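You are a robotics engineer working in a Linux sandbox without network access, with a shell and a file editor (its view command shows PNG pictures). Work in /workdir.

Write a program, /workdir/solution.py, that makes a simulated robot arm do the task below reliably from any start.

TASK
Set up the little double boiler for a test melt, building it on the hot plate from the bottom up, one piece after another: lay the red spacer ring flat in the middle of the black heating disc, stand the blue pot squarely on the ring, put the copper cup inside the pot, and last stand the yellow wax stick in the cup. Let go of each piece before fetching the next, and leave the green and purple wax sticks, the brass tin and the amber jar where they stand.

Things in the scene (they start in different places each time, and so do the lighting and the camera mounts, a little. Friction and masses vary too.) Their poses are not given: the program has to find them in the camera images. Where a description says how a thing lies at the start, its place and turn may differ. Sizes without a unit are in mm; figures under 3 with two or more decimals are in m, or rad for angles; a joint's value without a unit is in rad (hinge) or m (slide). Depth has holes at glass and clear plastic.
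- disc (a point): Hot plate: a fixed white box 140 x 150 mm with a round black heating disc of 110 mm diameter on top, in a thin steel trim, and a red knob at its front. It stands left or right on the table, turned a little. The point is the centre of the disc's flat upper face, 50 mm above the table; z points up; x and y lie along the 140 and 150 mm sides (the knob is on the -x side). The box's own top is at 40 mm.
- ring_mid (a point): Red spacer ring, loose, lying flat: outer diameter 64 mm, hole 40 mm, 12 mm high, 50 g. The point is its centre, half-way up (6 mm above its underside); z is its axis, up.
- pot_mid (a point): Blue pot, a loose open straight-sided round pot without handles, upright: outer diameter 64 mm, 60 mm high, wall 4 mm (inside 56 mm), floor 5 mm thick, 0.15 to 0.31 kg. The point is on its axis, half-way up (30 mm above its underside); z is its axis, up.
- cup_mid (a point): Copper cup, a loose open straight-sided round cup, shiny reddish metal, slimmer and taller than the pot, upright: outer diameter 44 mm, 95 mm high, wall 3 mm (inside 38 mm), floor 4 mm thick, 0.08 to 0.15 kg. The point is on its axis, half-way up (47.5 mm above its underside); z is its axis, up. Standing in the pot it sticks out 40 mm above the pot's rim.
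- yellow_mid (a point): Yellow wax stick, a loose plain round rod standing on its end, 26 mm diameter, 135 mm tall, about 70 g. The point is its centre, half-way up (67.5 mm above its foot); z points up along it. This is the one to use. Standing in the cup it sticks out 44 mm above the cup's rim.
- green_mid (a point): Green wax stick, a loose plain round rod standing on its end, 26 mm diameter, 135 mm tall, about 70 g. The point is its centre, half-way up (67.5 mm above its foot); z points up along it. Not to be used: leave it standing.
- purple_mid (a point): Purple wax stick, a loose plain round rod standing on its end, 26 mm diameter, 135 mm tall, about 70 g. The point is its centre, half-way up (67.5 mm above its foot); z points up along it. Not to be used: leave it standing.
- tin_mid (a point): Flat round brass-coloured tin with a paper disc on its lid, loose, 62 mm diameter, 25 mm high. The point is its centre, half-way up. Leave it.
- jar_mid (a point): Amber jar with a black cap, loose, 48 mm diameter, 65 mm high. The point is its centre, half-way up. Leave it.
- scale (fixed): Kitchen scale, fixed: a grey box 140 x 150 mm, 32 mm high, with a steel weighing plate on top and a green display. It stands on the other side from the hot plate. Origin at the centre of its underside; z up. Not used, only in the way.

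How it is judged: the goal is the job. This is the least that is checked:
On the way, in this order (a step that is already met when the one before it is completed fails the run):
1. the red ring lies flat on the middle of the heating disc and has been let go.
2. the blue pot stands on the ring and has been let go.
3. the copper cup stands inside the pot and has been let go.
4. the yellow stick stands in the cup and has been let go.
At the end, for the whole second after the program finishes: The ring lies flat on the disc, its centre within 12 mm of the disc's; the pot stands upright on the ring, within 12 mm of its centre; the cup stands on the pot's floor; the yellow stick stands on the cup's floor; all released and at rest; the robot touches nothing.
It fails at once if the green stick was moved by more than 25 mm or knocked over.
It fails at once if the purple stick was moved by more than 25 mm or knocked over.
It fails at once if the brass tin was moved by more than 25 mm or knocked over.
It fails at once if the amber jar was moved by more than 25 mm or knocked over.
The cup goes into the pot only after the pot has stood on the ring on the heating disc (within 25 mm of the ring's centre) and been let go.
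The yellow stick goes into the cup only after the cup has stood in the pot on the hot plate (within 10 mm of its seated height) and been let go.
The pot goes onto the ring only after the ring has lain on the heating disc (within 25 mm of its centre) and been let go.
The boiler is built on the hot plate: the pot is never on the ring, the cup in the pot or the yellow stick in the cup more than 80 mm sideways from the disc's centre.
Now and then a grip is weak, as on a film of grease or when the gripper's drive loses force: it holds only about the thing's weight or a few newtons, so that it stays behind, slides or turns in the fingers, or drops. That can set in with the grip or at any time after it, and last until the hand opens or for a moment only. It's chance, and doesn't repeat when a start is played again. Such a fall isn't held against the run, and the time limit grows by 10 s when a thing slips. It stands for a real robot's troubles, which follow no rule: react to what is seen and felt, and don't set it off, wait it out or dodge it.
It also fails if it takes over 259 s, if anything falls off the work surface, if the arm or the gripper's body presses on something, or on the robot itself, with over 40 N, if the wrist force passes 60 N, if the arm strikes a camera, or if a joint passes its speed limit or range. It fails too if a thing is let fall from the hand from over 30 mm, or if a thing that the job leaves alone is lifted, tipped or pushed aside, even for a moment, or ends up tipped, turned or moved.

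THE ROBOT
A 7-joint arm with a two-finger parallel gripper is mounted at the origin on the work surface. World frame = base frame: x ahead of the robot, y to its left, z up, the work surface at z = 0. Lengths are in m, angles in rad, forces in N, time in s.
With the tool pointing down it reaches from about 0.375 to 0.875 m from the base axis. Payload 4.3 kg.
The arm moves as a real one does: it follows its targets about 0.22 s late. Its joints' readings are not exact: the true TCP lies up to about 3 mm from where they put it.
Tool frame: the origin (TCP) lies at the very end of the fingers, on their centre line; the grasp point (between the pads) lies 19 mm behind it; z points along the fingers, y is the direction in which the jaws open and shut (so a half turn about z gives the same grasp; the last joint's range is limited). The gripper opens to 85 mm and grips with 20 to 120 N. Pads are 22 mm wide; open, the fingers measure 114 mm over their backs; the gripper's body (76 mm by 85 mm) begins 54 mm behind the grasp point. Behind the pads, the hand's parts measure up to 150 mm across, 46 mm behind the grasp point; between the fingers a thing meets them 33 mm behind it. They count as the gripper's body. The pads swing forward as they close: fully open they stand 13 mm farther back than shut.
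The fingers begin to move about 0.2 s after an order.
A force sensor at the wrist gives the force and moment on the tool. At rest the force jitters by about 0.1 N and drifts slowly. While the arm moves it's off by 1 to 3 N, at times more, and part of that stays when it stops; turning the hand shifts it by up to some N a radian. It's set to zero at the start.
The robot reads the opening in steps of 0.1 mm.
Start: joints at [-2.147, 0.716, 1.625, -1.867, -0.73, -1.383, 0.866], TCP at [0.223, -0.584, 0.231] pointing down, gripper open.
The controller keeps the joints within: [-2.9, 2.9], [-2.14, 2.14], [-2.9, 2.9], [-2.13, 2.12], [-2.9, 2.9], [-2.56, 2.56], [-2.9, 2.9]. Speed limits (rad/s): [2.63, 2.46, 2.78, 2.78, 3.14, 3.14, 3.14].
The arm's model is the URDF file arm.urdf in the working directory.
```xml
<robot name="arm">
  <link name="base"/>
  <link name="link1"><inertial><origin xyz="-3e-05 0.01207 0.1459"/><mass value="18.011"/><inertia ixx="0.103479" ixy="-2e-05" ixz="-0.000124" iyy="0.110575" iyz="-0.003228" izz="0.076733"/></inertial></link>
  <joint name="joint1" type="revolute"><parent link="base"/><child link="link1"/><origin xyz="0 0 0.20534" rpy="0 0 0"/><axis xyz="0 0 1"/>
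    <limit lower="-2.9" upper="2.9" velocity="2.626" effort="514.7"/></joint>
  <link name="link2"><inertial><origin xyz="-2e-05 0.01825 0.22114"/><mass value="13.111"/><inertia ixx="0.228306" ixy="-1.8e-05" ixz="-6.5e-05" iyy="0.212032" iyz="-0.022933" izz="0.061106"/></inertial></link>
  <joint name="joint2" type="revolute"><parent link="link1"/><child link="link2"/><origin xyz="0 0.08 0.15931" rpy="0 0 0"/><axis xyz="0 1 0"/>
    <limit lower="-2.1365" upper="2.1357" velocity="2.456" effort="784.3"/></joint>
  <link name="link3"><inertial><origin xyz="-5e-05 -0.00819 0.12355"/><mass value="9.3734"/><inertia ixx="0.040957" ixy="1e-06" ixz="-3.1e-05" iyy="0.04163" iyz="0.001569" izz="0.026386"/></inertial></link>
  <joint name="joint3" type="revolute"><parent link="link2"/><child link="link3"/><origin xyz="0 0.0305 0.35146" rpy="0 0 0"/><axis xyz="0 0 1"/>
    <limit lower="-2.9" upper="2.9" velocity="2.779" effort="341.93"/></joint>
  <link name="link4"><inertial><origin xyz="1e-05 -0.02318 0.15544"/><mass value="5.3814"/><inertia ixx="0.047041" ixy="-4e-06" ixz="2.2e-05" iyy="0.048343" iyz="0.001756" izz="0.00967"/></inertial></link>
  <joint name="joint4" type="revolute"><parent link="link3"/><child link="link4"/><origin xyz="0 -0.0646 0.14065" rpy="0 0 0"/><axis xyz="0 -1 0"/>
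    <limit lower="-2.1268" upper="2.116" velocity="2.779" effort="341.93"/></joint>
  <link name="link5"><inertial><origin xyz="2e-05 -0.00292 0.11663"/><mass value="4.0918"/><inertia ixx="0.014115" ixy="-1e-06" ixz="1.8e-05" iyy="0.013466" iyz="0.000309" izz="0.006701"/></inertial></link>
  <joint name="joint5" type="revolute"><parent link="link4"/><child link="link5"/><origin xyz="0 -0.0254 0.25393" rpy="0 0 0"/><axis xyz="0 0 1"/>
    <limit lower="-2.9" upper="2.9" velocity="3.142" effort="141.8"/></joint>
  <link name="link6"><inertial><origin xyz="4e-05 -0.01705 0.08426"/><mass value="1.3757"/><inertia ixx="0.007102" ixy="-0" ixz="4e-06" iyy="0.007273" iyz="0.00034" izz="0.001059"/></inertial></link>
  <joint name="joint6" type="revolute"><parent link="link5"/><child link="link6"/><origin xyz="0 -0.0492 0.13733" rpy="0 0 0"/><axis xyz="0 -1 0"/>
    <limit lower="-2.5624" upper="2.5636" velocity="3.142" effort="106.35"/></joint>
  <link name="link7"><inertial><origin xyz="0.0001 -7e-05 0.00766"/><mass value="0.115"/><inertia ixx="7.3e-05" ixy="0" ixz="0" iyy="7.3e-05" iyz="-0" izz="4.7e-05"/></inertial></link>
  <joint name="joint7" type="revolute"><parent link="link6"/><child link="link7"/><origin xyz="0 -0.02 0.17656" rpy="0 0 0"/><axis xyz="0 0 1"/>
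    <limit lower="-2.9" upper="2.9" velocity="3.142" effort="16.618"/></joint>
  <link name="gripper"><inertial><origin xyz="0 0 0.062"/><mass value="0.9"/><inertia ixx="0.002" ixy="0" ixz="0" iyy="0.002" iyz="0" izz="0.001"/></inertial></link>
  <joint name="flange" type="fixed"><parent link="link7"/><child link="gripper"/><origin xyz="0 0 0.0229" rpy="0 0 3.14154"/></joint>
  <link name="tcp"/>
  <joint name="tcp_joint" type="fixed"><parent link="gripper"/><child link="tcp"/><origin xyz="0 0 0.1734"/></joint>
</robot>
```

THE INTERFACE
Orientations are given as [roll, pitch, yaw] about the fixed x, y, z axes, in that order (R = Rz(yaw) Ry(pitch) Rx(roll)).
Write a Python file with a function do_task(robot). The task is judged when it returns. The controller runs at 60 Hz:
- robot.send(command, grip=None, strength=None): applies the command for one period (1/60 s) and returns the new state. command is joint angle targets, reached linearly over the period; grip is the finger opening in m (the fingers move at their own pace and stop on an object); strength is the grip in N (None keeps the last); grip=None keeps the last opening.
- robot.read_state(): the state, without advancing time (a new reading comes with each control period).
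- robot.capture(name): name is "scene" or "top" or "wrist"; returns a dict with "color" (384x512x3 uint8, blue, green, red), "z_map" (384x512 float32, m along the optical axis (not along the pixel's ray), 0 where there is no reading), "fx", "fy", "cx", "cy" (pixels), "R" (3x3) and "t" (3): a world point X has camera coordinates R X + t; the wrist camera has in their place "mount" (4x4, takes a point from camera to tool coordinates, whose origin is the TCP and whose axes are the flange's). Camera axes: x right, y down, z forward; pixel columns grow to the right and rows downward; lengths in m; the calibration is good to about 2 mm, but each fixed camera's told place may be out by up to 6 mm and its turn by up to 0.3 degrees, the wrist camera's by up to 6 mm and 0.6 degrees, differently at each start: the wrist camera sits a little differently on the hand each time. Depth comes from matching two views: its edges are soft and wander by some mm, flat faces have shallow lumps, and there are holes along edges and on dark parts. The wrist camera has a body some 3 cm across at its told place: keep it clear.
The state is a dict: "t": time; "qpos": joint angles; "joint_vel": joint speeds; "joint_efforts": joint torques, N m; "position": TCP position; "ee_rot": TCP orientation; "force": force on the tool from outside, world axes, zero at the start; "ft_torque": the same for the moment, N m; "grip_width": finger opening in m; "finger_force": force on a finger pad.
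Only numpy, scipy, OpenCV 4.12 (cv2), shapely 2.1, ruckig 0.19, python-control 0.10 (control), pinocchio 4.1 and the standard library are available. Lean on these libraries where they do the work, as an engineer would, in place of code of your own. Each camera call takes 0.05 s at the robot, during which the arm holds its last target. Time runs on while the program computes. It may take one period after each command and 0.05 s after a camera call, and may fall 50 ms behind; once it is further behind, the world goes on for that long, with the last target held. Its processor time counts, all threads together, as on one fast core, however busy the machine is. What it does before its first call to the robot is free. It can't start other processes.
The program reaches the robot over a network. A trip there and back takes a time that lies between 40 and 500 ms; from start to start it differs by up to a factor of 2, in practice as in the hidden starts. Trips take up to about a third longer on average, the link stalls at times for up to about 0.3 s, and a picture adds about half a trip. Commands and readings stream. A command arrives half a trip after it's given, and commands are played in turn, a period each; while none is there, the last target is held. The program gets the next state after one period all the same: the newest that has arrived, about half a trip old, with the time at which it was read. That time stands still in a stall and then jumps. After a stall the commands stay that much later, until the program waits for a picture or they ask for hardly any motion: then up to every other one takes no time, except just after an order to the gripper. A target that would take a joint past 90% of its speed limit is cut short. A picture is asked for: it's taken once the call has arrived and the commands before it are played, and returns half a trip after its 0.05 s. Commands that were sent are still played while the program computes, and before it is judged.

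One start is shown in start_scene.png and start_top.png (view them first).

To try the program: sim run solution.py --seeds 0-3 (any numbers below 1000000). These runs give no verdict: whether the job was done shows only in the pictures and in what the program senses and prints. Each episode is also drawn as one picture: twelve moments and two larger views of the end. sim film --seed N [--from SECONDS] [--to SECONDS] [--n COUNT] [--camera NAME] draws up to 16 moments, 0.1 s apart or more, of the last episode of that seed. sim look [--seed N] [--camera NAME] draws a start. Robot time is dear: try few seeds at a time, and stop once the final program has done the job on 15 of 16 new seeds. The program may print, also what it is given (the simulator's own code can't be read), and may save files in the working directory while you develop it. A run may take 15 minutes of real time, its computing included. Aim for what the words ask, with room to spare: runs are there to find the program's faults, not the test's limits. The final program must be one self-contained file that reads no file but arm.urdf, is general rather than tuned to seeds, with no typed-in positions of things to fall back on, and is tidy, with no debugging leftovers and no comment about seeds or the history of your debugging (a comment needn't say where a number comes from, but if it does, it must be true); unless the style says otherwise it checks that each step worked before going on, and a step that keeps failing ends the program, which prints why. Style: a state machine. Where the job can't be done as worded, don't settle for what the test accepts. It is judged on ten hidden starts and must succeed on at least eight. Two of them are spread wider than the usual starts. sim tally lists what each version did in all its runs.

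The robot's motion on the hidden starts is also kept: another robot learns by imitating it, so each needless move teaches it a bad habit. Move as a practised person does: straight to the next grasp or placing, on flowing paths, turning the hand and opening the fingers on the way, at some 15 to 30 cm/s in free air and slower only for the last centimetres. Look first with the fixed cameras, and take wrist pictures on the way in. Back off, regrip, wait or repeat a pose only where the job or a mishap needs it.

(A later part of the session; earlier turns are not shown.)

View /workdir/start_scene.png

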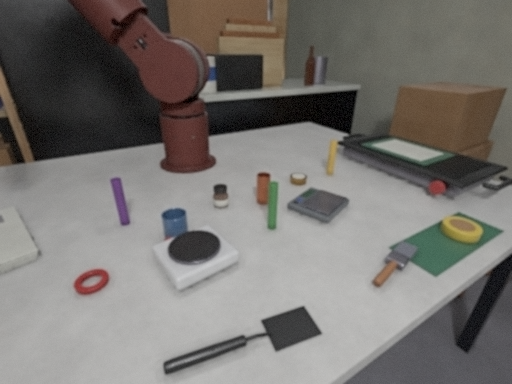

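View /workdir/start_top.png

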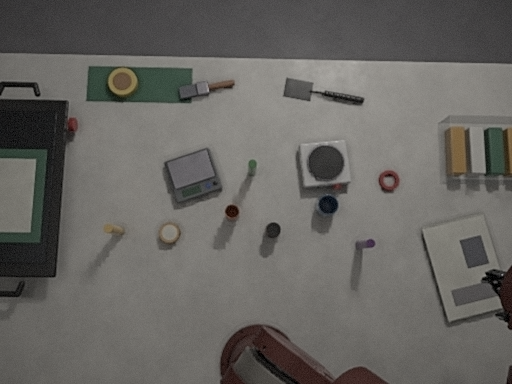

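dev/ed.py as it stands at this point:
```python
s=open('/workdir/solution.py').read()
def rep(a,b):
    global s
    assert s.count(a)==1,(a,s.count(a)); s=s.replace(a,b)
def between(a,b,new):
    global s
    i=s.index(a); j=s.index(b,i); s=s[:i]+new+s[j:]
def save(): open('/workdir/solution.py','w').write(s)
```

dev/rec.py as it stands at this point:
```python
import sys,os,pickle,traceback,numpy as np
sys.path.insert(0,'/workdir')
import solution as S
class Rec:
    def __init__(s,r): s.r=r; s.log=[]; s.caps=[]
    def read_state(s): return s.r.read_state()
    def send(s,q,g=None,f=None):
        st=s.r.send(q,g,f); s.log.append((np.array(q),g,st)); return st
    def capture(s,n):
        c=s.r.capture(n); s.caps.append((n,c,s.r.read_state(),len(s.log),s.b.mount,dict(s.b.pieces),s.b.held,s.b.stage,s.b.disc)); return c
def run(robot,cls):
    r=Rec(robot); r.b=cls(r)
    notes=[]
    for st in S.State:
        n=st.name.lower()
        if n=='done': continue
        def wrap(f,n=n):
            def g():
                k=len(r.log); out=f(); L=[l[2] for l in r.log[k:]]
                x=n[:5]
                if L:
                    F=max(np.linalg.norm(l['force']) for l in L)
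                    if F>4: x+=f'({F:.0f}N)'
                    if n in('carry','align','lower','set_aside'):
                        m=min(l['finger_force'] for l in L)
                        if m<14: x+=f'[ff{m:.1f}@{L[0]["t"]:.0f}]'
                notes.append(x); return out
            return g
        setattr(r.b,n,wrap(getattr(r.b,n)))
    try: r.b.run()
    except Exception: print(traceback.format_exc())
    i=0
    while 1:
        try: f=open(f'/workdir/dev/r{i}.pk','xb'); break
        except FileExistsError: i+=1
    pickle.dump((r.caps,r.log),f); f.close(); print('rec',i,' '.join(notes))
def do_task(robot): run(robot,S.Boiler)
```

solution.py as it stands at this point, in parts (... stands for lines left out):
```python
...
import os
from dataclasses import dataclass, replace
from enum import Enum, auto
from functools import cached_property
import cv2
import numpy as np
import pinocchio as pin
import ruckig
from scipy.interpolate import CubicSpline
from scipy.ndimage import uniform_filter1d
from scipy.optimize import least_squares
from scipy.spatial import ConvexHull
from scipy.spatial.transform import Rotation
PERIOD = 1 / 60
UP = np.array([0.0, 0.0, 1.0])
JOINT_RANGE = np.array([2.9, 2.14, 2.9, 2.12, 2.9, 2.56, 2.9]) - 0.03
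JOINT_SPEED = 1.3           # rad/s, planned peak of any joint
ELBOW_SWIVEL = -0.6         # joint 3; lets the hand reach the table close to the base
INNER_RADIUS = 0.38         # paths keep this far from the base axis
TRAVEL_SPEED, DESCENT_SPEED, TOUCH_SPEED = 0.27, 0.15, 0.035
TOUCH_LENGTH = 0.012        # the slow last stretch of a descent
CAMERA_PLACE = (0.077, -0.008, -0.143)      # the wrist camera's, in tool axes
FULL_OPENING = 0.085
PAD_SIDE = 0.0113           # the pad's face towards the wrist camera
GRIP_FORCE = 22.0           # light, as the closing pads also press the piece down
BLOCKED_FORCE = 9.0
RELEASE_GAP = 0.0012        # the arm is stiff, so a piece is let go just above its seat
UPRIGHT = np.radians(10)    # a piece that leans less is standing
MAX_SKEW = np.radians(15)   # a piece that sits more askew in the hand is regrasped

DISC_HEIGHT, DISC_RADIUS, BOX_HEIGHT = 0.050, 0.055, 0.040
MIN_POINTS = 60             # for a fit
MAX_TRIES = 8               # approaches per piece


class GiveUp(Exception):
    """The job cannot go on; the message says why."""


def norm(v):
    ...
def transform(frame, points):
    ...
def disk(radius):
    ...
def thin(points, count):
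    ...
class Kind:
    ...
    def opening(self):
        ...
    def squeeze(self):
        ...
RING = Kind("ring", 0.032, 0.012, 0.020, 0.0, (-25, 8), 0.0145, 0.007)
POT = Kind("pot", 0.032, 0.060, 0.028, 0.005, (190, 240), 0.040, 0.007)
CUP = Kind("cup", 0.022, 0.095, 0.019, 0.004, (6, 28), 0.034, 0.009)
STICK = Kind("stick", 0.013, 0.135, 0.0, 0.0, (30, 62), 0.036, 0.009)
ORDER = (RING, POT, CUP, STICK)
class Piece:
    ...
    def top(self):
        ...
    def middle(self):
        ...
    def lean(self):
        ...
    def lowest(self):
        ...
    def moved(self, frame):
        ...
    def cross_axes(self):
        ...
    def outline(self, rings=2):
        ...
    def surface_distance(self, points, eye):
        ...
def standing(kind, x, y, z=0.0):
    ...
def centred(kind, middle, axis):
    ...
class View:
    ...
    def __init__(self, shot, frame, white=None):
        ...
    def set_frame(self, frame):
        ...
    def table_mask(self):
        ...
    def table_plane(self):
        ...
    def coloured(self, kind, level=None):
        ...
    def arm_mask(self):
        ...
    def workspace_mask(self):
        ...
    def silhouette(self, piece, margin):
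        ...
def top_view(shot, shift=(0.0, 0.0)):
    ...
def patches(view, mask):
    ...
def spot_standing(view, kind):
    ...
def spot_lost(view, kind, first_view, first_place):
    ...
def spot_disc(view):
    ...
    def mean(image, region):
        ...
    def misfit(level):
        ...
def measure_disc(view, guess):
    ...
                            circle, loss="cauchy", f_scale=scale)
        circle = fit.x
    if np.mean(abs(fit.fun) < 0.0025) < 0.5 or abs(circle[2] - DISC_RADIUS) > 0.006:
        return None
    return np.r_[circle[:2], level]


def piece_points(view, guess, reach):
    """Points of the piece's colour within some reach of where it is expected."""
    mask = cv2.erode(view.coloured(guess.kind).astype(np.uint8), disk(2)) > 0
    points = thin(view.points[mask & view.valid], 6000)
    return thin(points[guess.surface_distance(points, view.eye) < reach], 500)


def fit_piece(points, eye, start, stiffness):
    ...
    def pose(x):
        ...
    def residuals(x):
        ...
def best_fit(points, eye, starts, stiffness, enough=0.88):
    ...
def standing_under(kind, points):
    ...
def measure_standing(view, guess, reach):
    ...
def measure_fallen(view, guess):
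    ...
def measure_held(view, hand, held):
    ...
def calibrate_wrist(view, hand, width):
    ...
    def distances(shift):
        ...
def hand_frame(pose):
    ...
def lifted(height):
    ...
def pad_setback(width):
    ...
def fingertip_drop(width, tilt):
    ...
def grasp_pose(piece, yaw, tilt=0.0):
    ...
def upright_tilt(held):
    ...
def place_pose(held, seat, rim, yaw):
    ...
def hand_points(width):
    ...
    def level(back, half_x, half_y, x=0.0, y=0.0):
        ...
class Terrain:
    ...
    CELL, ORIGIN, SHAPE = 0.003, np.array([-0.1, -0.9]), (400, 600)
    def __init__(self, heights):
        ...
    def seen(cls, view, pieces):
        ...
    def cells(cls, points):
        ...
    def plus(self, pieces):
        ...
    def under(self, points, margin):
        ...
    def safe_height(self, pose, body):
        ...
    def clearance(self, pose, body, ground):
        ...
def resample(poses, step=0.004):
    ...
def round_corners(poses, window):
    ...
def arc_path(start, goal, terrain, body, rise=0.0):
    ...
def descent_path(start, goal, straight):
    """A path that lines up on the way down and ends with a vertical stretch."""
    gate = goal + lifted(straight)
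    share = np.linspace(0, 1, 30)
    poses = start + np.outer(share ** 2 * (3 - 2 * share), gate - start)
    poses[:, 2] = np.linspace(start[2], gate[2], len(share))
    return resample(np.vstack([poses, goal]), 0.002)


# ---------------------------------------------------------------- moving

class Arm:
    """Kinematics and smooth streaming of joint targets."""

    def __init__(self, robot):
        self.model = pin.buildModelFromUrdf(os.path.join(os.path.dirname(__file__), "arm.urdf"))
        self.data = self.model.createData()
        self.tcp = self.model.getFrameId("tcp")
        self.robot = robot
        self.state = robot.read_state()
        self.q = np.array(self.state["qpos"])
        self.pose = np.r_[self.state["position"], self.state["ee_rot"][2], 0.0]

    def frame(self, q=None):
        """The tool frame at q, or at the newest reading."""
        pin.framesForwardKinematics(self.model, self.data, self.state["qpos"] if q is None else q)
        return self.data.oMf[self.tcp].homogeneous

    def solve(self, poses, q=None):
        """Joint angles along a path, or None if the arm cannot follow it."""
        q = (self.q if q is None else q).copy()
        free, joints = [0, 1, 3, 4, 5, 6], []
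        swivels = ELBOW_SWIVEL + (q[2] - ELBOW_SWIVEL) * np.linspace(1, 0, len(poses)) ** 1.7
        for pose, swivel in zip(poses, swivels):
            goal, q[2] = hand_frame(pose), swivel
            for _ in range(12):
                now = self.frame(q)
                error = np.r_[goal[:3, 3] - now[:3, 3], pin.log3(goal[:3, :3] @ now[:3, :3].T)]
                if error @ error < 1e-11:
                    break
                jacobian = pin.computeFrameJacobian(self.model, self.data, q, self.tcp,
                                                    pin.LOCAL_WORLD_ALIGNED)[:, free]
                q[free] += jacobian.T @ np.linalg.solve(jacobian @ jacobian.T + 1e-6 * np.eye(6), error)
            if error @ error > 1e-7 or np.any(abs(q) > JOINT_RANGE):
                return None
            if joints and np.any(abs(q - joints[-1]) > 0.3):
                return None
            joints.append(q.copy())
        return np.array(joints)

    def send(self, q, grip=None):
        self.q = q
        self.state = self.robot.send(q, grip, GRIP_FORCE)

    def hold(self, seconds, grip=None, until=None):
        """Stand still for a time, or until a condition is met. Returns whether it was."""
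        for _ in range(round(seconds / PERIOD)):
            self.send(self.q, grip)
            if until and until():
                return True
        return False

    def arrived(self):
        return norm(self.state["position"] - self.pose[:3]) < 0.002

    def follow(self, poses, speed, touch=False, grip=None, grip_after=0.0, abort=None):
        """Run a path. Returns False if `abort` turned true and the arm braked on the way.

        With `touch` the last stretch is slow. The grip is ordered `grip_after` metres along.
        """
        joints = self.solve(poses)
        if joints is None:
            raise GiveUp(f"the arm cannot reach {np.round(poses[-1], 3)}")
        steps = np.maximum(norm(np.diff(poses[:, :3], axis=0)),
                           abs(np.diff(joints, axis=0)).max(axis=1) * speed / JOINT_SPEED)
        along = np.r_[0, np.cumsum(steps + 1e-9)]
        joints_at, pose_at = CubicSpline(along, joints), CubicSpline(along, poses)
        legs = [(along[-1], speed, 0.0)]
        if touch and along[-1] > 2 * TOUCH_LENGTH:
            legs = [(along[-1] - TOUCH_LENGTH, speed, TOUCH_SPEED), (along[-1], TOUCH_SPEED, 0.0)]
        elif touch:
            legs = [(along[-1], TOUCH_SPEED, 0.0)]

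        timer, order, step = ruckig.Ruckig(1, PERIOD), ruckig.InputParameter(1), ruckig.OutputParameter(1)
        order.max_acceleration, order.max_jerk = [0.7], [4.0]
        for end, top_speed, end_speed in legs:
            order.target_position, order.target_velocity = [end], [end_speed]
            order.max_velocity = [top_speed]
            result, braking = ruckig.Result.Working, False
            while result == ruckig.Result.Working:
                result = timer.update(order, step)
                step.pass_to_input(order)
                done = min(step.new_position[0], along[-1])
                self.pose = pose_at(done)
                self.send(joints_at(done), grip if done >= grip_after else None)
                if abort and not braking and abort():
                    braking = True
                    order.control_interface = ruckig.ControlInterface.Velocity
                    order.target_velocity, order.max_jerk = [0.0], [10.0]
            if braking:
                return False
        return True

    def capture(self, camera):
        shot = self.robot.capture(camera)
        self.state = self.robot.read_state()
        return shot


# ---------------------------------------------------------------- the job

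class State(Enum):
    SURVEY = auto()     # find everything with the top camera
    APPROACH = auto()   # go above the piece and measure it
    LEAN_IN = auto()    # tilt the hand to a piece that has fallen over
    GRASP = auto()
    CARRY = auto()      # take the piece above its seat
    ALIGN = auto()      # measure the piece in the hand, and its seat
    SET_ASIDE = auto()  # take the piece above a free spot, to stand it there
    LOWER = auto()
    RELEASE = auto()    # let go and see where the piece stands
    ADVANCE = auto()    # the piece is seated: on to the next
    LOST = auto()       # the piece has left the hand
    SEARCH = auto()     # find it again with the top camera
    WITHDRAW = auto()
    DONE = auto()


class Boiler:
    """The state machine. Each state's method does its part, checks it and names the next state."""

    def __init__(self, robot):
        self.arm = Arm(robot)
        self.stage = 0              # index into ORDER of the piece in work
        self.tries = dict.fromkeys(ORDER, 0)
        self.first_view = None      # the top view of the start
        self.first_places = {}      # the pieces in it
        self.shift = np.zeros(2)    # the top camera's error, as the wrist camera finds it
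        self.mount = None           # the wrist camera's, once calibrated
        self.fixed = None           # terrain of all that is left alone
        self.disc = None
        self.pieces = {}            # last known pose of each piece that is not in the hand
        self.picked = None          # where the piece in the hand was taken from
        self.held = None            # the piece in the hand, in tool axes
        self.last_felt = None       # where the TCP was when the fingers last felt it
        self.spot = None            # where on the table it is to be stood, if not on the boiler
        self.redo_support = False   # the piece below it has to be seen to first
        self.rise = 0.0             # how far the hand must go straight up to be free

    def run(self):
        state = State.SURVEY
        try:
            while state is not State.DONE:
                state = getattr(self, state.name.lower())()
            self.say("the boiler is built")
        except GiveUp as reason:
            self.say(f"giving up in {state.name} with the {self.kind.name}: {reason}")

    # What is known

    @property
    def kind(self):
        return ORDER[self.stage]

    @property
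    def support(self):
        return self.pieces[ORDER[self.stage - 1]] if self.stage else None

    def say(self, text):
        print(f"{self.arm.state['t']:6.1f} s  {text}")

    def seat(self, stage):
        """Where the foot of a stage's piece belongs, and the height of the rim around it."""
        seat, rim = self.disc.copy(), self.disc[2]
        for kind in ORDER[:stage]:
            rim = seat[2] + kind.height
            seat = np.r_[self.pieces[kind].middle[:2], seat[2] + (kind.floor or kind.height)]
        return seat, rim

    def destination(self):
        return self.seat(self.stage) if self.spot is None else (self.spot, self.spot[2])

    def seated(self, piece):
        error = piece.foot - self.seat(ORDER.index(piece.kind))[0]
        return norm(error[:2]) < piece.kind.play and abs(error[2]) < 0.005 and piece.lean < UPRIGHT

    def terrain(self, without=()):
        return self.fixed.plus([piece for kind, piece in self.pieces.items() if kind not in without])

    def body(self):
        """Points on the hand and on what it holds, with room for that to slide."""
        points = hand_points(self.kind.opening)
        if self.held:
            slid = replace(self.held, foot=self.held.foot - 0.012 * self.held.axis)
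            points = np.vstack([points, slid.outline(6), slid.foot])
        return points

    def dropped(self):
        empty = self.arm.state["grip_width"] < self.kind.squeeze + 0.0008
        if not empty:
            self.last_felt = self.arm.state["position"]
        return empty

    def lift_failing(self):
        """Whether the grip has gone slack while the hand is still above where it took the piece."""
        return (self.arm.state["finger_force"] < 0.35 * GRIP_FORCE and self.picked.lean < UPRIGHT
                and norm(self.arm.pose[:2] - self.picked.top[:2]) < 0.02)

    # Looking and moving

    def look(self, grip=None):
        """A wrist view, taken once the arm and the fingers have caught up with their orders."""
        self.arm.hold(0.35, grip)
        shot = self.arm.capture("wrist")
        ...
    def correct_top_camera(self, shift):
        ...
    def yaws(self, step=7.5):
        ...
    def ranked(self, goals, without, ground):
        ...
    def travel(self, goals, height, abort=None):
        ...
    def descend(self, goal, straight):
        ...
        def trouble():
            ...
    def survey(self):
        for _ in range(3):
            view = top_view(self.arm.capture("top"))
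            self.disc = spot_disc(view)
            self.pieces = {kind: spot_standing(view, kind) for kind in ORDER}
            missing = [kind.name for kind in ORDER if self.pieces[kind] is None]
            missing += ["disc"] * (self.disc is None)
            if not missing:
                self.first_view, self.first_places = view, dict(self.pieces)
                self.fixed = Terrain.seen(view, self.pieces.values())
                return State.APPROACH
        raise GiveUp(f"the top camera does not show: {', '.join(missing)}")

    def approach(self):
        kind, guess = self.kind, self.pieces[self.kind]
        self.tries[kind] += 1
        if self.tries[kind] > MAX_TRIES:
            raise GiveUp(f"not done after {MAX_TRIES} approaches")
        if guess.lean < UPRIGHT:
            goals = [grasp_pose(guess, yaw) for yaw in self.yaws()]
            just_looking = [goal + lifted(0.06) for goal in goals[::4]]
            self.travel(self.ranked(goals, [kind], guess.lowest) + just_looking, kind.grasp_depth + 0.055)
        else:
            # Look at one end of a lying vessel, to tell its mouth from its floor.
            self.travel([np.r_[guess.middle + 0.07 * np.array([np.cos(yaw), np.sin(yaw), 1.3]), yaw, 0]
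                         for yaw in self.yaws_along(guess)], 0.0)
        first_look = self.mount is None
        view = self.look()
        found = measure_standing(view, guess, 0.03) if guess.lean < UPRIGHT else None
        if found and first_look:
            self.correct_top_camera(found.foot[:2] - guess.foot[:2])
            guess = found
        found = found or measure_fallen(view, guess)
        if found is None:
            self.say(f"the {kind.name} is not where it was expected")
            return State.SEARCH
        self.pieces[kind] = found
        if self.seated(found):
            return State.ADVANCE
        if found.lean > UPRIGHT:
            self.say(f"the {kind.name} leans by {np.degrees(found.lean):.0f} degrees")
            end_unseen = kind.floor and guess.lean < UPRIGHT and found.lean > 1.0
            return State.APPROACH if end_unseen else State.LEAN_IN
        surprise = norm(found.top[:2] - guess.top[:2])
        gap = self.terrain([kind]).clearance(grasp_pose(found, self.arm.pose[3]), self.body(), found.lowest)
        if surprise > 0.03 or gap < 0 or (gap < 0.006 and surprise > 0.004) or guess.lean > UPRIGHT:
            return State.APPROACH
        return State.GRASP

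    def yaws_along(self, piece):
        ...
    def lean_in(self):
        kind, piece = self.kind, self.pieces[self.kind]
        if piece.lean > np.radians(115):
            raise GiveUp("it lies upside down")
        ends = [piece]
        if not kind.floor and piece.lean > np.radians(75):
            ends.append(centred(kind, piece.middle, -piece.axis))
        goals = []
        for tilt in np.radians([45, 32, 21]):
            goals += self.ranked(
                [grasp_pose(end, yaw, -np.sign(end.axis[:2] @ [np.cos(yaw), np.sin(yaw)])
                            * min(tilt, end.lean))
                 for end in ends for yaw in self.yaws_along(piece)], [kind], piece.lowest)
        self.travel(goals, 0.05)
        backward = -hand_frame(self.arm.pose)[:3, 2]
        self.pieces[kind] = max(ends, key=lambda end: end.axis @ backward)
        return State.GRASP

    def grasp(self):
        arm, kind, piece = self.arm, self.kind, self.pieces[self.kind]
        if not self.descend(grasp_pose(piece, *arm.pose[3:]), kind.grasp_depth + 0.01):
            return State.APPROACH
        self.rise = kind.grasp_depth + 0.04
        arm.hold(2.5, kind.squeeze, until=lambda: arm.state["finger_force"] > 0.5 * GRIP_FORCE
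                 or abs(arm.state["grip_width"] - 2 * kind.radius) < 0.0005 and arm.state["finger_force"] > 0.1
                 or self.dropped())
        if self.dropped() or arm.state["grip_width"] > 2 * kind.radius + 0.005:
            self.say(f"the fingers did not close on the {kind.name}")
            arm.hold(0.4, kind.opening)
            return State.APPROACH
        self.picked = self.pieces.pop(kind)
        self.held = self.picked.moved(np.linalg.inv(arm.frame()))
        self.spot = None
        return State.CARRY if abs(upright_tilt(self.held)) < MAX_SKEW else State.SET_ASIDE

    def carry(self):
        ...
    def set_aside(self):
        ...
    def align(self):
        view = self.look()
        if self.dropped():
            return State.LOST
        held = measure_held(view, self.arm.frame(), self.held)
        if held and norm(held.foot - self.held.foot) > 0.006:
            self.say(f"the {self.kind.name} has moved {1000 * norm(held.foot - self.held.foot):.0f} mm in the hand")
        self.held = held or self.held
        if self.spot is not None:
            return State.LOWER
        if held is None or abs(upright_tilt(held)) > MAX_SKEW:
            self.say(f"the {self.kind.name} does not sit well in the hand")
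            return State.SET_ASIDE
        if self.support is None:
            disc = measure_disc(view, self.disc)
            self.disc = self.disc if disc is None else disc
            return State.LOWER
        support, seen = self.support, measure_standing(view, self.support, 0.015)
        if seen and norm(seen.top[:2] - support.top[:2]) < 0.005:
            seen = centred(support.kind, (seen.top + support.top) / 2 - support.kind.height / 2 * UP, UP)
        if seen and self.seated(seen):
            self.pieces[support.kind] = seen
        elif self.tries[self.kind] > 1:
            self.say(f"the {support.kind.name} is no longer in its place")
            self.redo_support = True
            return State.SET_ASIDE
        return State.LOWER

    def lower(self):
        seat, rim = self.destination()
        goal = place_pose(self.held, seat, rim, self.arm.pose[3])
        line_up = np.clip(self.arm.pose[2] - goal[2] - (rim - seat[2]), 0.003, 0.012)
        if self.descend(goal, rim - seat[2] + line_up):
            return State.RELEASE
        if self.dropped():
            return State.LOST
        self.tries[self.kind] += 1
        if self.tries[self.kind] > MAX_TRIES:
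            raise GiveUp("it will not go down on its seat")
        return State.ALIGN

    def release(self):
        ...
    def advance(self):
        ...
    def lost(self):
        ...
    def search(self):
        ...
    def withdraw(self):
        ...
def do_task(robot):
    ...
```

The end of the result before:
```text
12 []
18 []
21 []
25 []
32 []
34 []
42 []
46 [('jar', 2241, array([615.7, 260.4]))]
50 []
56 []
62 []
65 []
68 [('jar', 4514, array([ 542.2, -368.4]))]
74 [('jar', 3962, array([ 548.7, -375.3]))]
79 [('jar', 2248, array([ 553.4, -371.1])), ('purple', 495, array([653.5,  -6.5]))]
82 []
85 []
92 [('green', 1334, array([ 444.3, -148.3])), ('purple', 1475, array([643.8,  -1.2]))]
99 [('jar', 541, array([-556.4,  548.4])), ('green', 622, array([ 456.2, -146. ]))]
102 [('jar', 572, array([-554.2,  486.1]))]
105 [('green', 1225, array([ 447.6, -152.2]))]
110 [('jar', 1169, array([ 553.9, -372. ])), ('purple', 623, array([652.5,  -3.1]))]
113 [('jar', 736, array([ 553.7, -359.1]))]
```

```bash
cd /workdir/dev; python3 - <<'E'
from ed import *
rep("    GRASP = auto()\n","    REACH = auto()      # go down around the piece\n    GRASP = auto()\n")
between("    def grasp(self):","        self.picked = self.pieces.pop",'''    def reach(self):
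        goal = grasp_pose(self.pieces[self.kind], *self.arm.pose[3:])
        if not self.descend(goal, self.kind.grasp_depth + 0.01):
            return State.APPROACH
        self.rise = self.kind.grasp_depth + 0.04
        return State.GRASP

    def grasp(self):
        arm, kind = self.arm, self.kind
        arm.hold(2.5, kind.squeeze, until=lambda: arm.state["finger_force"] > 0.5 or self.dropped())
        firm = arm.hold(0.5, until=lambda: not self.slack())
        missed = self.dropped() or arm.state["grip_width"] > 2 * kind.radius + 0.005
        if missed or not firm:
            self.say(f"the fingers have no firm hold of the {kind.name}")
            self.count_try()
            arm.hold(2.0, kind.opening, until=lambda: arm.state["grip_width"] > kind.opening - 0.003)
            return State.APPROACH if missed else State.GRASP
''')
rep('''            return State.APPROACH
        return State.GRASP

    def yaws_along''','''            return State.APPROACH
        return State.REACH

    def yaws_along''')
rep('''end.axis @ backward)
        return State.GRASP''','''end.axis @ backward)
        return State.REACH''')
rep('''        self.tries[kind] += 1
        if self.tries[kind] > MAX_TRIES:
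            raise GiveUp(f"not done after {MAX_TRIES} approaches")
''','''        self.count_try()
''')
rep('''        self.tries[self.kind] += 1
        if self.tries[self.kind] > MAX_TRIES:
            raise GiveUp("it will not go down on its seat")
''','''        self.count_try()
''')
rep("MAX_TRIES = 8               # approaches per piece","MAX_TRIES = 9               # looks and attempts per piece")
rep('''    def seat(self, stage):''','''    def count_try(self):
        self.tries[self.kind] += 1
        if self.tries[self.kind] > MAX_TRIES:
            raise GiveUp(f"still not seated after {MAX_TRIES} tries")

    def seat(self, stage):''')
between("    def lift_failing","    # Looking and",'''    def slack(self):
        return self.arm.state["finger_force"] < 0.4 * GRIP_FORCE

    def lift_failing(self):
        """Whether the grip has gone slack while the hand is still above where it took the piece."""
        return (self.slack() and self.picked.lean < UPRIGHT
                and norm(self.arm.pose[:2] - self.picked.top[:2]) < 0.02)

''')
rep("self.pose[:3]) < 0.002","self.pose[:3]) < 0.0035")
rep('''        if self.spot is not None:
            return State.LOWER
''','''        if self.spot is not None:
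            self.spot = measure_ground(view, self.spot)
            return State.LOWER
''')
rep('''def piece_points''','''def measure_ground(view, spot):
    """The spot, at the height of the surface that is seen around it."""
    points = view.points[view.valid]
    points = points[(norm(points[:, :2] - spot[:2]) < 0.12) & (abs(points[:, 2] - spot[2]) < 0.008)]
    return np.r_[spot[:2], np.median(points[:, 2]) if len(points) > 500 else spot[2] + 0.002]


def piece_points''')
rep("elif self.tries[self.kind] > 1:","elif seen or self.tries[self.kind] > 1:")
save()
s=open('rec.py').read()
s=s.replace("    notes=[]\n","""    notes=[]
    for fn in ('measure_standing','measure_held','measure_disc'):
        def w(f,fn=fn):
            def g(*a):
                o=f(*a)
                if o is None: notes.append('!'+fn)
                return o
            return g
        setattr(S,fn,w(getattr(S,fn)))
""").replace("if F>4:","if F>(32 if n in('grasp','carry') else 4):")
open('rec.py','w').write(s)
E
cd ..; sed -n '/^class State/,$p' solution.py; sim run dev/rec.py --seeds 100-107 | grep -v drawn
```

```text
class State(Enum):
    SURVEY = auto()     # find everything with the top camera
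    APPROACH = auto()   # go above the piece and measure it
    LEAN_IN = auto()    # tilt the hand to a piece that has fallen over
    REACH = auto()      # go down around the piece
    GRASP = auto()
    CARRY = auto()      # take the piece above its seat
    ALIGN = auto()      # measure the piece in the hand, and its seat
    SET_ASIDE = auto()  # take the piece above a free spot, to stand it there
    LOWER = auto()
    RELEASE = auto()    # let go and see where the piece stands
    ADVANCE = auto()    # the piece is seated: on to the next
    LOST = auto()       # the piece has left the hand
    SEARCH = auto()     # find it again with the top camera
    WITHDRAW = auto()
    DONE = auto()


class Boiler:
    """The state machine. Each state's method does its part, checks it and names the next state."""

    def __init__(self, robot):
        self.arm = Arm(robot)
        self.stage = 0              # index into ORDER of the piece in work
        self.tries = dict.fromkeys(ORDER, 0)
        self.first_view = None      # the top view of the start
        self.first_places = {}      # the pieces in it
        self.shift = np.zeros(2)    # the top camera's error, as the wrist camera finds it
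        self.mount = None           # the wrist camera's, once calibrated
        self.fixed = None           # terrain of all that is left alone
        self.disc = None
        self.pieces = {}            # last known pose of each piece that is not in the hand
        self.picked = None          # where the piece in the hand was taken from
        self.held = None            # the piece in the hand, in tool axes
        self.last_felt = None       # where the TCP was when the fingers last felt it
        self.spot = None            # where on the table it is to be stood, if not on the boiler
        self.redo_support = False   # the piece below it has to be seen to first
        self.rise = 0.0             # how far the hand must go straight up to be free

    def run(self):
        state = State.SURVEY
        try:
            while state is not State.DONE:
                state = getattr(self, state.name.lower())()
            self.say("the boiler is built")
        except GiveUp as reason:
            self.say(f"giving up in {state.name} with the {self.kind.name}: {reason}")

    # What is known

    @property
    def kind(self):
        return ORDER[self.stage]

    @property
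    def support(self):
        return self.pieces[ORDER[self.stage - 1]] if self.stage else None

    def say(self, text):
        print(f"{self.arm.state['t']:6.1f} s  {text}")

    def count_try(self):
        self.tries[self.kind] += 1
        if self.tries[self.kind] > MAX_TRIES:
            raise GiveUp(f"still not seated after {MAX_TRIES} tries")

    def seat(self, stage):
        """Where the foot of a stage's piece belongs, and the height of the rim around it."""
        seat, rim = self.disc.copy(), self.disc[2]
        for kind in ORDER[:stage]:
            rim = seat[2] + kind.height
            seat = np.r_[self.pieces[kind].middle[:2], seat[2] + (kind.floor or kind.height)]
        return seat, rim

    def destination(self):
        return self.seat(self.stage) if self.spot is None else (self.spot, self.spot[2])

    def seated(self, piece):
        error = piece.foot - self.seat(ORDER.index(piece.kind))[0]
        return norm(error[:2]) < piece.kind.play and abs(error[2]) < 0.005 and piece.lean < UPRIGHT

    def terrain(self, without=()):
        return self.fixed.plus([piece for kind, piece in self.pieces.items() if kind not in without])

    def body(self):
        """Points on the hand and on what it holds, with room for that to slide."""
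        points = hand_points(self.kind.opening)
        if self.held:
            slid = replace(self.held, foot=self.held.foot - 0.012 * self.held.axis)
            points = np.vstack([points, slid.outline(6), slid.foot])
        return points

    def dropped(self):
        empty = self.arm.state["grip_width"] < self.kind.squeeze + 0.0008
        if not empty:
            self.last_felt = self.arm.state["position"]
        return empty

    def slack(self):
        return self.arm.state["finger_force"] < 0.4 * GRIP_FORCE

    def lift_failing(self):
        """Whether the grip has gone slack while the hand is still above where it took the piece."""
        return (self.slack() and self.picked.lean < UPRIGHT
                and norm(self.arm.pose[:2] - self.picked.top[:2]) < 0.02)

    # Looking and moving

    def look(self, grip=None):
        """A wrist view, taken once the arm and the fingers have caught up with their orders."""
        self.arm.hold(0.35, grip)
        shot = self.arm.capture("wrist")
        hand = self.arm.frame()
        view = View(shot, hand @ (shot["mount"] if self.mount is None else self.mount),
                    self.first_view.white)
        if self.mount is None:
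            self.mount = calibrate_wrist(view, hand, self.arm.state["grip_width"])
            view.set_frame(hand @ self.mount)
        return view

    def correct_top_camera(self, shift):
        self.shift = shift
        frame = np.eye(4)
        frame[:2, 3] = shift
        self.first_view.set_frame(frame @ self.first_view.frame)
        self.first_places = {kind: piece.moved(frame) for kind, piece in self.first_places.items()}
        self.pieces = dict(self.first_places)
        self.disc = transform(frame, self.disc)
        self.fixed = Terrain.seen(self.first_view, self.first_places.values())

    def yaws(self, step=7.5):
        """Yaws to choose from, nearest first."""
        return self.arm.pose[3] + np.radians(sorted(np.arange(-270, 271, step), key=abs))

    def ranked(self, goals, without, ground):
        """The goals that the hand fits into, those with room and little turning first."""
        terrain, body = self.terrain(without), self.body()
        costs = {}
        for index, goal in enumerate(goals):
            gap = terrain.clearance(goal, body, ground)
            if gap >= 0:
                effort = abs(goal[3] - self.arm.pose[3]) + 5 * norm(goal[:2] - self.arm.pose[:2])
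                costs[index] = effort + 16 * np.exp(-gap / 0.0062)
        return [goals[index] for index in sorted(costs, key=costs.get)]

    def travel(self, goals, height, abort=None):
        """Go to a height above the first goal that can be reached. False if aborted on the way."""
        arm, terrain, body = self.arm, self.terrain(), self.body()
        for goal in goals:
            hover = goal + lifted(height)
            hover[2] = max(hover[2], terrain.safe_height(hover, body))
            path = arc_path(arm.pose, hover, terrain, body, self.rise)
            joints = arm.solve(path)
            if joints is None or abs(joints[-1, 6]) > 2.6:
                continue
            if arm.solve(resample([hover, goal]), joints[-1]) is None:
                continue
            rise, self.rise = self.rise, 0.0
            grip = None if self.held else self.kind.opening
            return arm.follow(path, TRAVEL_SPEED, grip=grip, grip_after=rise, abort=abort)
        raise GiveUp("the hand has no room there, or the arm cannot reach")

    def descend(self, goal, straight):
        """Go down to the goal. False, after backing off, if something was in the way."""
        arm = self.arm
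        start, rest = arm.pose.copy(), arm.state["force"]
        touches = []

        def trouble():
            if (norm(arm.state["force"] - rest) > BLOCKED_FORCE
                    and arm.state["position"][2] > goal[2] + 0.004):
                touches.append(arm.state["position"][2])
            return bool(touches) or (self.held is not None and self.dropped())

        if arm.follow(descent_path(start, goal, straight), DESCENT_SPEED, touch=True, abort=trouble):
            if self.held:
                arm.hold(2.0, until=lambda: trouble() or arm.arrived())
        if touches:
            self.say("the way down is blocked")
            arm.follow(resample([arm.pose, arm.pose + lifted(start[2] - arm.pose[2])]), DESCENT_SPEED)
        return not trouble()

    # The states

    def survey(self):
        for _ in range(3):
            view = top_view(self.arm.capture("top"))
            self.disc = spot_disc(view)
            self.pieces = {kind: spot_standing(view, kind) for kind in ORDER}
            missing = [kind.name for kind in ORDER if self.pieces[kind] is None]
            missing += ["disc"] * (self.disc is None)
            if not missing:
                self.first_view, self.first_places = view, dict(self.pieces)
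                self.fixed = Terrain.seen(view, self.pieces.values())
                return State.APPROACH
        raise GiveUp(f"the top camera does not show: {', '.join(missing)}")

    def approach(self):
        kind, guess = self.kind, self.pieces[self.kind]
        self.count_try()
        if guess.lean < UPRIGHT:
            goals = [grasp_pose(guess, yaw) for yaw in self.yaws()]
            just_looking = [goal + lifted(0.06) for goal in goals[::4]]
            self.travel(self.ranked(goals, [kind], guess.lowest) + just_looking, kind.grasp_depth + 0.055)
        else:
            # Look at one end of a lying vessel, to tell its mouth from its floor.
            self.travel([np.r_[guess.middle + 0.07 * np.array([np.cos(yaw), np.sin(yaw), 1.3]), yaw, 0]
                         for yaw in self.yaws_along(guess)], 0.0)
        first_look = self.mount is None
        view = self.look()
        found = measure_standing(view, guess, 0.03) if guess.lean < UPRIGHT else None
        if found and first_look:
            self.correct_top_camera(found.foot[:2] - guess.foot[:2])
            guess = found
        found = found or measure_fallen(view, guess)
        if found is None:
            self.say(f"the {kind.name} is not where it was expected")
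            return State.SEARCH
        self.pieces[kind] = found
        if self.seated(found):
            return State.ADVANCE
        if found.lean > UPRIGHT:
            self.say(f"the {kind.name} leans by {np.degrees(found.lean):.0f} degrees")
            end_unseen = kind.floor and guess.lean < UPRIGHT and found.lean > 1.0
            return State.APPROACH if end_unseen else State.LEAN_IN
        surprise = norm(found.top[:2] - guess.top[:2])
        gap = self.terrain([kind]).clearance(grasp_pose(found, self.arm.pose[3]), self.body(), found.lowest)
        if surprise > 0.03 or gap < 0 or (gap < 0.006 and surprise > 0.004) or guess.lean > UPRIGHT:
            return State.APPROACH
        return State.REACH

    def yaws_along(self, piece):
        """The yaws with the jaws across a leaning piece, nearest first."""
        yaws = np.arctan2(piece.axis[1], piece.axis[0]) + np.pi * np.arange(-3, 4)
        return sorted(yaws, key=lambda yaw: abs(yaw - self.arm.pose[3]))[:4]

    def lean_in(self):
        kind, piece = self.kind, self.pieces[self.kind]
        if piece.lean > np.radians(115):
            raise GiveUp("it lies upside down")
        ends = [piece]
        if not kind.floor and piece.lean > np.radians(75):
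            ends.append(centred(kind, piece.middle, -piece.axis))
        goals = []
        for tilt in np.radians([45, 32, 21]):
            goals += self.ranked(
                [grasp_pose(end, yaw, -np.sign(end.axis[:2] @ [np.cos(yaw), np.sin(yaw)])
                            * min(tilt, end.lean))
                 for end in ends for yaw in self.yaws_along(piece)], [kind], piece.lowest)
        self.travel(goals, 0.05)
        backward = -hand_frame(self.arm.pose)[:3, 2]
        self.pieces[kind] = max(ends, key=lambda end: end.axis @ backward)
        return State.REACH

    def reach(self):
        goal = grasp_pose(self.pieces[self.kind], *self.arm.pose[3:])
        if not self.descend(goal, self.kind.grasp_depth + 0.01):
            return State.APPROACH
        self.rise = self.kind.grasp_depth + 0.04
        return State.GRASP

    def grasp(self):
        arm, kind = self.arm, self.kind
        arm.hold(2.5, kind.squeeze, until=lambda: arm.state["finger_force"] > 0.5 or self.dropped())
        firm = arm.hold(0.5, until=lambda: not self.slack())
        missed = self.dropped() or arm.state["grip_width"] > 2 * kind.radius + 0.005
        if missed or not firm:
            self.say(f"the fingers have no firm hold of the {kind.name}")
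            self.count_try()
            arm.hold(2.0, kind.opening, until=lambda: arm.state["grip_width"] > kind.opening - 0.003)
            return State.APPROACH if missed else State.GRASP
        self.picked = self.pieces.pop(kind)
        self.held = self.picked.moved(np.linalg.inv(arm.frame()))
        self.spot = None
        return State.CARRY if abs(upright_tilt(self.held)) < MAX_SKEW else State.SET_ASIDE

    def carry(self):
        seat, rim = self.destination()
        goals = [place_pose(self.held, seat, rim, yaw) for yaw in self.yaws()]
        goals = self.ranked(goals, ORDER[:self.stage], DISC_HEIGHT)
        if self.travel(goals, rim - seat[2] + 0.042, lambda: self.dropped() or self.lift_failing()):
            return State.ALIGN
        if self.dropped():
            return State.LOST
        self.say(f"the grip on the {self.kind.name} has gone slack")
        self.spot = self.picked.foot
        return State.ALIGN

    def set_aside(self):
        terrain = self.terrain()
        spots = np.mgrid[0.35:0.72:0.03, -0.42:0.43:0.03, 0:1].reshape(3, -1).T
        spots = spots[(terrain.under(spots, 0.075) == 0) & (abs(norm(spots) - 0.56) < 0.16)]
        spots = sorted(spots, key=lambda spot: norm(spot[:2] - self.arm.pose[:2]))[:24:3]
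        goals = [place_pose(self.held, spot, 0.0, yaw) for spot in spots for yaw in self.yaws(30)]
        if not self.travel(self.ranked(goals, (), 0.0), 0.042, self.dropped):
            return State.LOST
        self.spot = np.r_[transform(hand_frame(self.arm.pose), self.held.foot)[:2], 0.0]
        return State.ALIGN

    def align(self):
        view = self.look()
        if self.dropped():
            return State.LOST
        held = measure_held(view, self.arm.frame(), self.held)
        if held and norm(held.foot - self.held.foot) > 0.006:
            self.say(f"the {self.kind.name} has moved {1000 * norm(held.foot - self.held.foot):.0f} mm in the hand")
        self.held = held or self.held
        if self.spot is not None:
            self.spot = measure_ground(view, self.spot)
            return State.LOWER
        if held is None or abs(upright_tilt(held)) > MAX_SKEW:
            self.say(f"the {self.kind.name} does not sit well in the hand")
            return State.SET_ASIDE
        if self.support is None:
            disc = measure_disc(view, self.disc)
            self.disc = self.disc if disc is None else disc
            return State.LOWER
        support, seen = self.support, measure_standing(view, self.support, 0.015)
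        if seen and norm(seen.top[:2] - support.top[:2]) < 0.005:
            seen = centred(support.kind, (seen.top + support.top) / 2 - support.kind.height / 2 * UP, UP)
        if seen and self.seated(seen):
            self.pieces[support.kind] = seen
        elif seen or self.tries[self.kind] > 1:
            self.say(f"the {support.kind.name} is no longer in its place")
            self.redo_support = True
            return State.SET_ASIDE
        return State.LOWER

    def lower(self):
        seat, rim = self.destination()
        goal = place_pose(self.held, seat, rim, self.arm.pose[3])
        line_up = np.clip(self.arm.pose[2] - goal[2] - (rim - seat[2]), 0.003, 0.012)
        if self.descend(goal, rim - seat[2] + line_up):
            return State.RELEASE
        if self.dropped():
            return State.LOST
        self.count_try()
        return State.ALIGN

    def release(self):
        kind, expected = self.kind, self.held.moved(self.arm.frame())
        self.held, self.rise = None, kind.grasp_depth + 0.04
        found = measure_standing(self.look(kind.opening), expected, 0.015)
        self.pieces[kind] = found or standing(kind, *expected.foot)
        if self.spot is None and found and self.seated(found):
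            return State.ADVANCE
        self.say(f"the {kind.name} is " + ("not seated" if self.spot is None else "set aside"))
        if self.redo_support:
            self.stage, self.redo_support = self.stage - 1, False
        return State.APPROACH

    def advance(self):
        error = self.pieces[self.kind].foot - self.seat(self.stage)[0]
        self.say(f"the {self.kind.name} is seated, {1000 * norm(error[:2]):.1f} mm off centre")
        if self.kind is ORDER[-1]:
            return State.WITHDRAW
        self.stage += 1
        return State.APPROACH

    def lost(self):
        kind, place = self.kind, self.last_felt
        self.say(f"the {kind.name} slipped from the hand")
        self.held, self.redo_support, self.rise = None, False, 0.0
        seat, _ = self.seat(self.stage)
        if norm(place[:2] - seat[:2]) < 0.02:
            self.pieces[kind] = standing(kind, *seat)
        elif norm(place[:2] - self.picked.top[:2]) < 0.03:
            self.pieces[kind] = self.picked
        else:
            self.pieces[kind] = standing(kind, *place[:2], float(self.fixed.under(place, 0.0)))
        return State.APPROACH

    def search(self):
        kind = self.kind
        self.pieces.pop(kind, None)
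        side = np.sign(self.arm.pose[1])
        for bearing in (None, 1.2 * side, -1.2 * side):
            if bearing:
                # Take the arm out of the top camera's way.
                self.rise = max(0.0, 0.25 - self.arm.pose[2])
                self.travel([np.array([0.45 * np.cos(bearing), 0.45 * np.sin(bearing), 0.27, yaw, 0])
                             for yaw in self.yaws(45)], 0.0)
            self.arm.hold(0.3)
            view = top_view(self.arm.capture("top"), self.shift)
            found = spot_lost(view, kind, self.first_view, self.first_places[kind])
            if found:
                self.pieces[kind] = found
                return State.APPROACH
        raise GiveUp("it is nowhere within reach")

    def withdraw(self):
        arm = self.arm
        if self.rise:
            arm.follow(resample([arm.pose, arm.pose + lifted(self.rise)]), TRAVEL_SPEED)
        arm.hold(1.5, until=arm.arrived)
        return State.DONE


def do_task(robot):
    Boiler(robot).run()
seed 100: ran (52.6 s, 2.08 s of it while the program computed)
  peaks (forces smoothed over 0.04 s; joint_speed as a share of its limit): {'wrist_N': 24.07, 'joint_speed': 0.45}
  printed:
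      13.9 s  the ring is seated, 0.3 mm off centre
      24.5 s  the pot is seated, 0.5 mm off centre
      35.9 s  the cup is seated, 1.6 mm off centre
      49.4 s  the stick is seated, 0.2 mm off centre
      50.9 s  the boiler is built
    rec 9 surve appro reach grasp carry align lower relea advan appro reach grasp carry align lower relea advan appro reach grasp carry align lower relea advan appro reach grasp carry align lower relea advan withd
seed 101: ran (49.55 s, 2.11 s of it while the program computed)
  peaks (forces smoothed over 0.04 s; joint_speed as a share of its limit): {'wrist_N': 27.15, 'joint_speed': 0.49}
  printed:
      12.1 s  the ring is seated, 0.9 mm off centre
      22.7 s  the pot is seated, 0.5 mm off centre
      35.1 s  the cup is seated, 1.2 mm off centre
      46.3 s  the stick is seated, 0.4 mm off centre
      47.8 s  the boiler is built
    rec 8 surve appro reach grasp carry align lower relea advan appro reach grasp carry align lower relea advan appro reach grasp carry[ff10.3@29] align lower relea advan appro reach grasp carry align lower relea advan withd
seed 102: ran (57.35 s, 1.97 s of it while the program computed)
  peaks (forces smoothed over 0.04 s; joint_speed as a share of its limit): {'wrist_N': 26.35, 'joint_speed': 0.49}
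  printed:
       8.1 s  the grip on the ring has gone slack
       9.2 s  the ring slipped from the hand
      19.5 s  the ring is seated, 0.2 mm off centre
      29.8 s  the pot is seated, 0.6 mm off centre
      41.1 s  the cup is seated, 0.7 mm off centre
      54.1 s  the stick is seated, 0.4 mm off centre
      55.6 s  the boiler is built
    rec 10 surve appro reach grasp carry[ff4.1@7] align[ff0.0@8] lost appro reach grasp carry align lower relea advan appro reach grasp carry align lower relea advan appro reach grasp carry align lower relea advan appro reach grasp carry align lower relea advan withd
seed 103: ran (49.9 s, 1.92 s of it while the program computed)
  peaks (forces smoothed over 0.04 s; joint_speed as a share of its limit): {'wrist_N': 17.96, 'joint_speed': 0.45}
  printed:
      13.9 s  the ring is seated, 0.4 mm off centre
      24.3 s  the pot is seated, 0.2 mm off centre
      34.9 s  the cup is seated, 0.8 mm off centre
      46.5 s  the stick is seated, 0.3 mm off centre
      48.1 s  the boiler is built
    rec 7 surve appro reach grasp carry align lower relea advan appro reach grasp carry align lower relea advan appro reach grasp carry align lower relea advan appro reach grasp carry align lower relea advan withd
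seed 104: ran (60.83 s, 1.76 s of it while the program computed)
  peaks (forces smoothed over 0.04 s; joint_speed as a share of its limit): {'wrist_N': 20.56, 'joint_speed': 0.47}
  printed:
      14.7 s  the ring is seated, 0.5 mm off centre
      21.7 s  the pot slipped from the hand
      32.2 s  the pot is seated, 0.1 mm off centre
      45.1 s  the cup is seated, 1.4 mm off centre
      57.4 s  the stick is seated, 1.6 mm off centre
      58.9 s  the boiler is built
    rec 14 surve appro reach grasp carry align lower relea advan appro reach grasp carry[ff0.0@20] lost appro reach grasp carry align lower relea advan appro reach grasp carry align lower relea advan appro reach grasp carry align lower relea advan withd
seed 105: ran (55.39 s, 1.57 s of it while the program computed)
  peaks (forces smoothed over 0.04 s; joint_speed as a share of its limit): {'wrist_N': 19.61, 'joint_speed': 0.44}
  printed:
      13.5 s  the ring is seated, 0.6 mm off centre
      28.0 s  the pot is seated, 0.2 mm off centre
      40.1 s  the cup is seated, 1.1 mm off centre
      52.1 s  the stick is seated, 0.8 mm off centre
      53.6 s  the boiler is built
    rec 11 surve appro reach grasp carry align lower relea advan appro reach grasp carry align lower relea advan appro reach grasp carry align lower relea advan appro reach grasp carry align lower relea advan withd
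seed 106: ran (55.8 s, 2.01 s of it while the program computed)
  peaks (forces smoothed over 0.04 s; joint_speed as a share of its limit): {'wrist_N': 18.62, 'joint_speed': 0.47}
  printed:
      12.4 s  the ring is seated, 1.4 mm off centre
      22.3 s  the pot is seated, 0.5 mm off centre
      33.2 s  the cup is seated, 0.7 mm off centre
      38.9 s  the grip on the stick has gone slack
      42.3 s  the stick is set aside
      52.6 s  the stick is seated, 0.6 mm off centre
      54.2 s  the boiler is built
    rec 12 surve appro reach grasp carry align lower relea advan appro reach grasp carry align lower relea advan appro reach grasp carry align lower relea advan appro reach grasp carry[ff4.2@38] align[ff4.2@39] lower relea appro reach grasp carry align lower relea advan withd
seed 107: ran (50.43 s, 1.74 s of it while the program computed)
  peaks (forces smoothed over 0.04 s; joint_speed as a share of its limit): {'wrist_N': 29.32, 'joint_speed': 0.47}
  printed:
      13.7 s  the ring is seated, 0.4 mm off centre
      23.9 s  the pot is seated, 0.6 mm off centre
      34.4 s  the cup is seated, 1.6 mm off centre
      47.3 s  the stick is seated, 2.1 mm off centre
      48.7 s  the boiler is built
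    rec 13 surve appro reach grasp carry align lower relea advan appro reach grasp carry align lower relea advan appro reach grasp carry align lower relea advan appro reach grasp carry align lower relea advan withd
8 run
```

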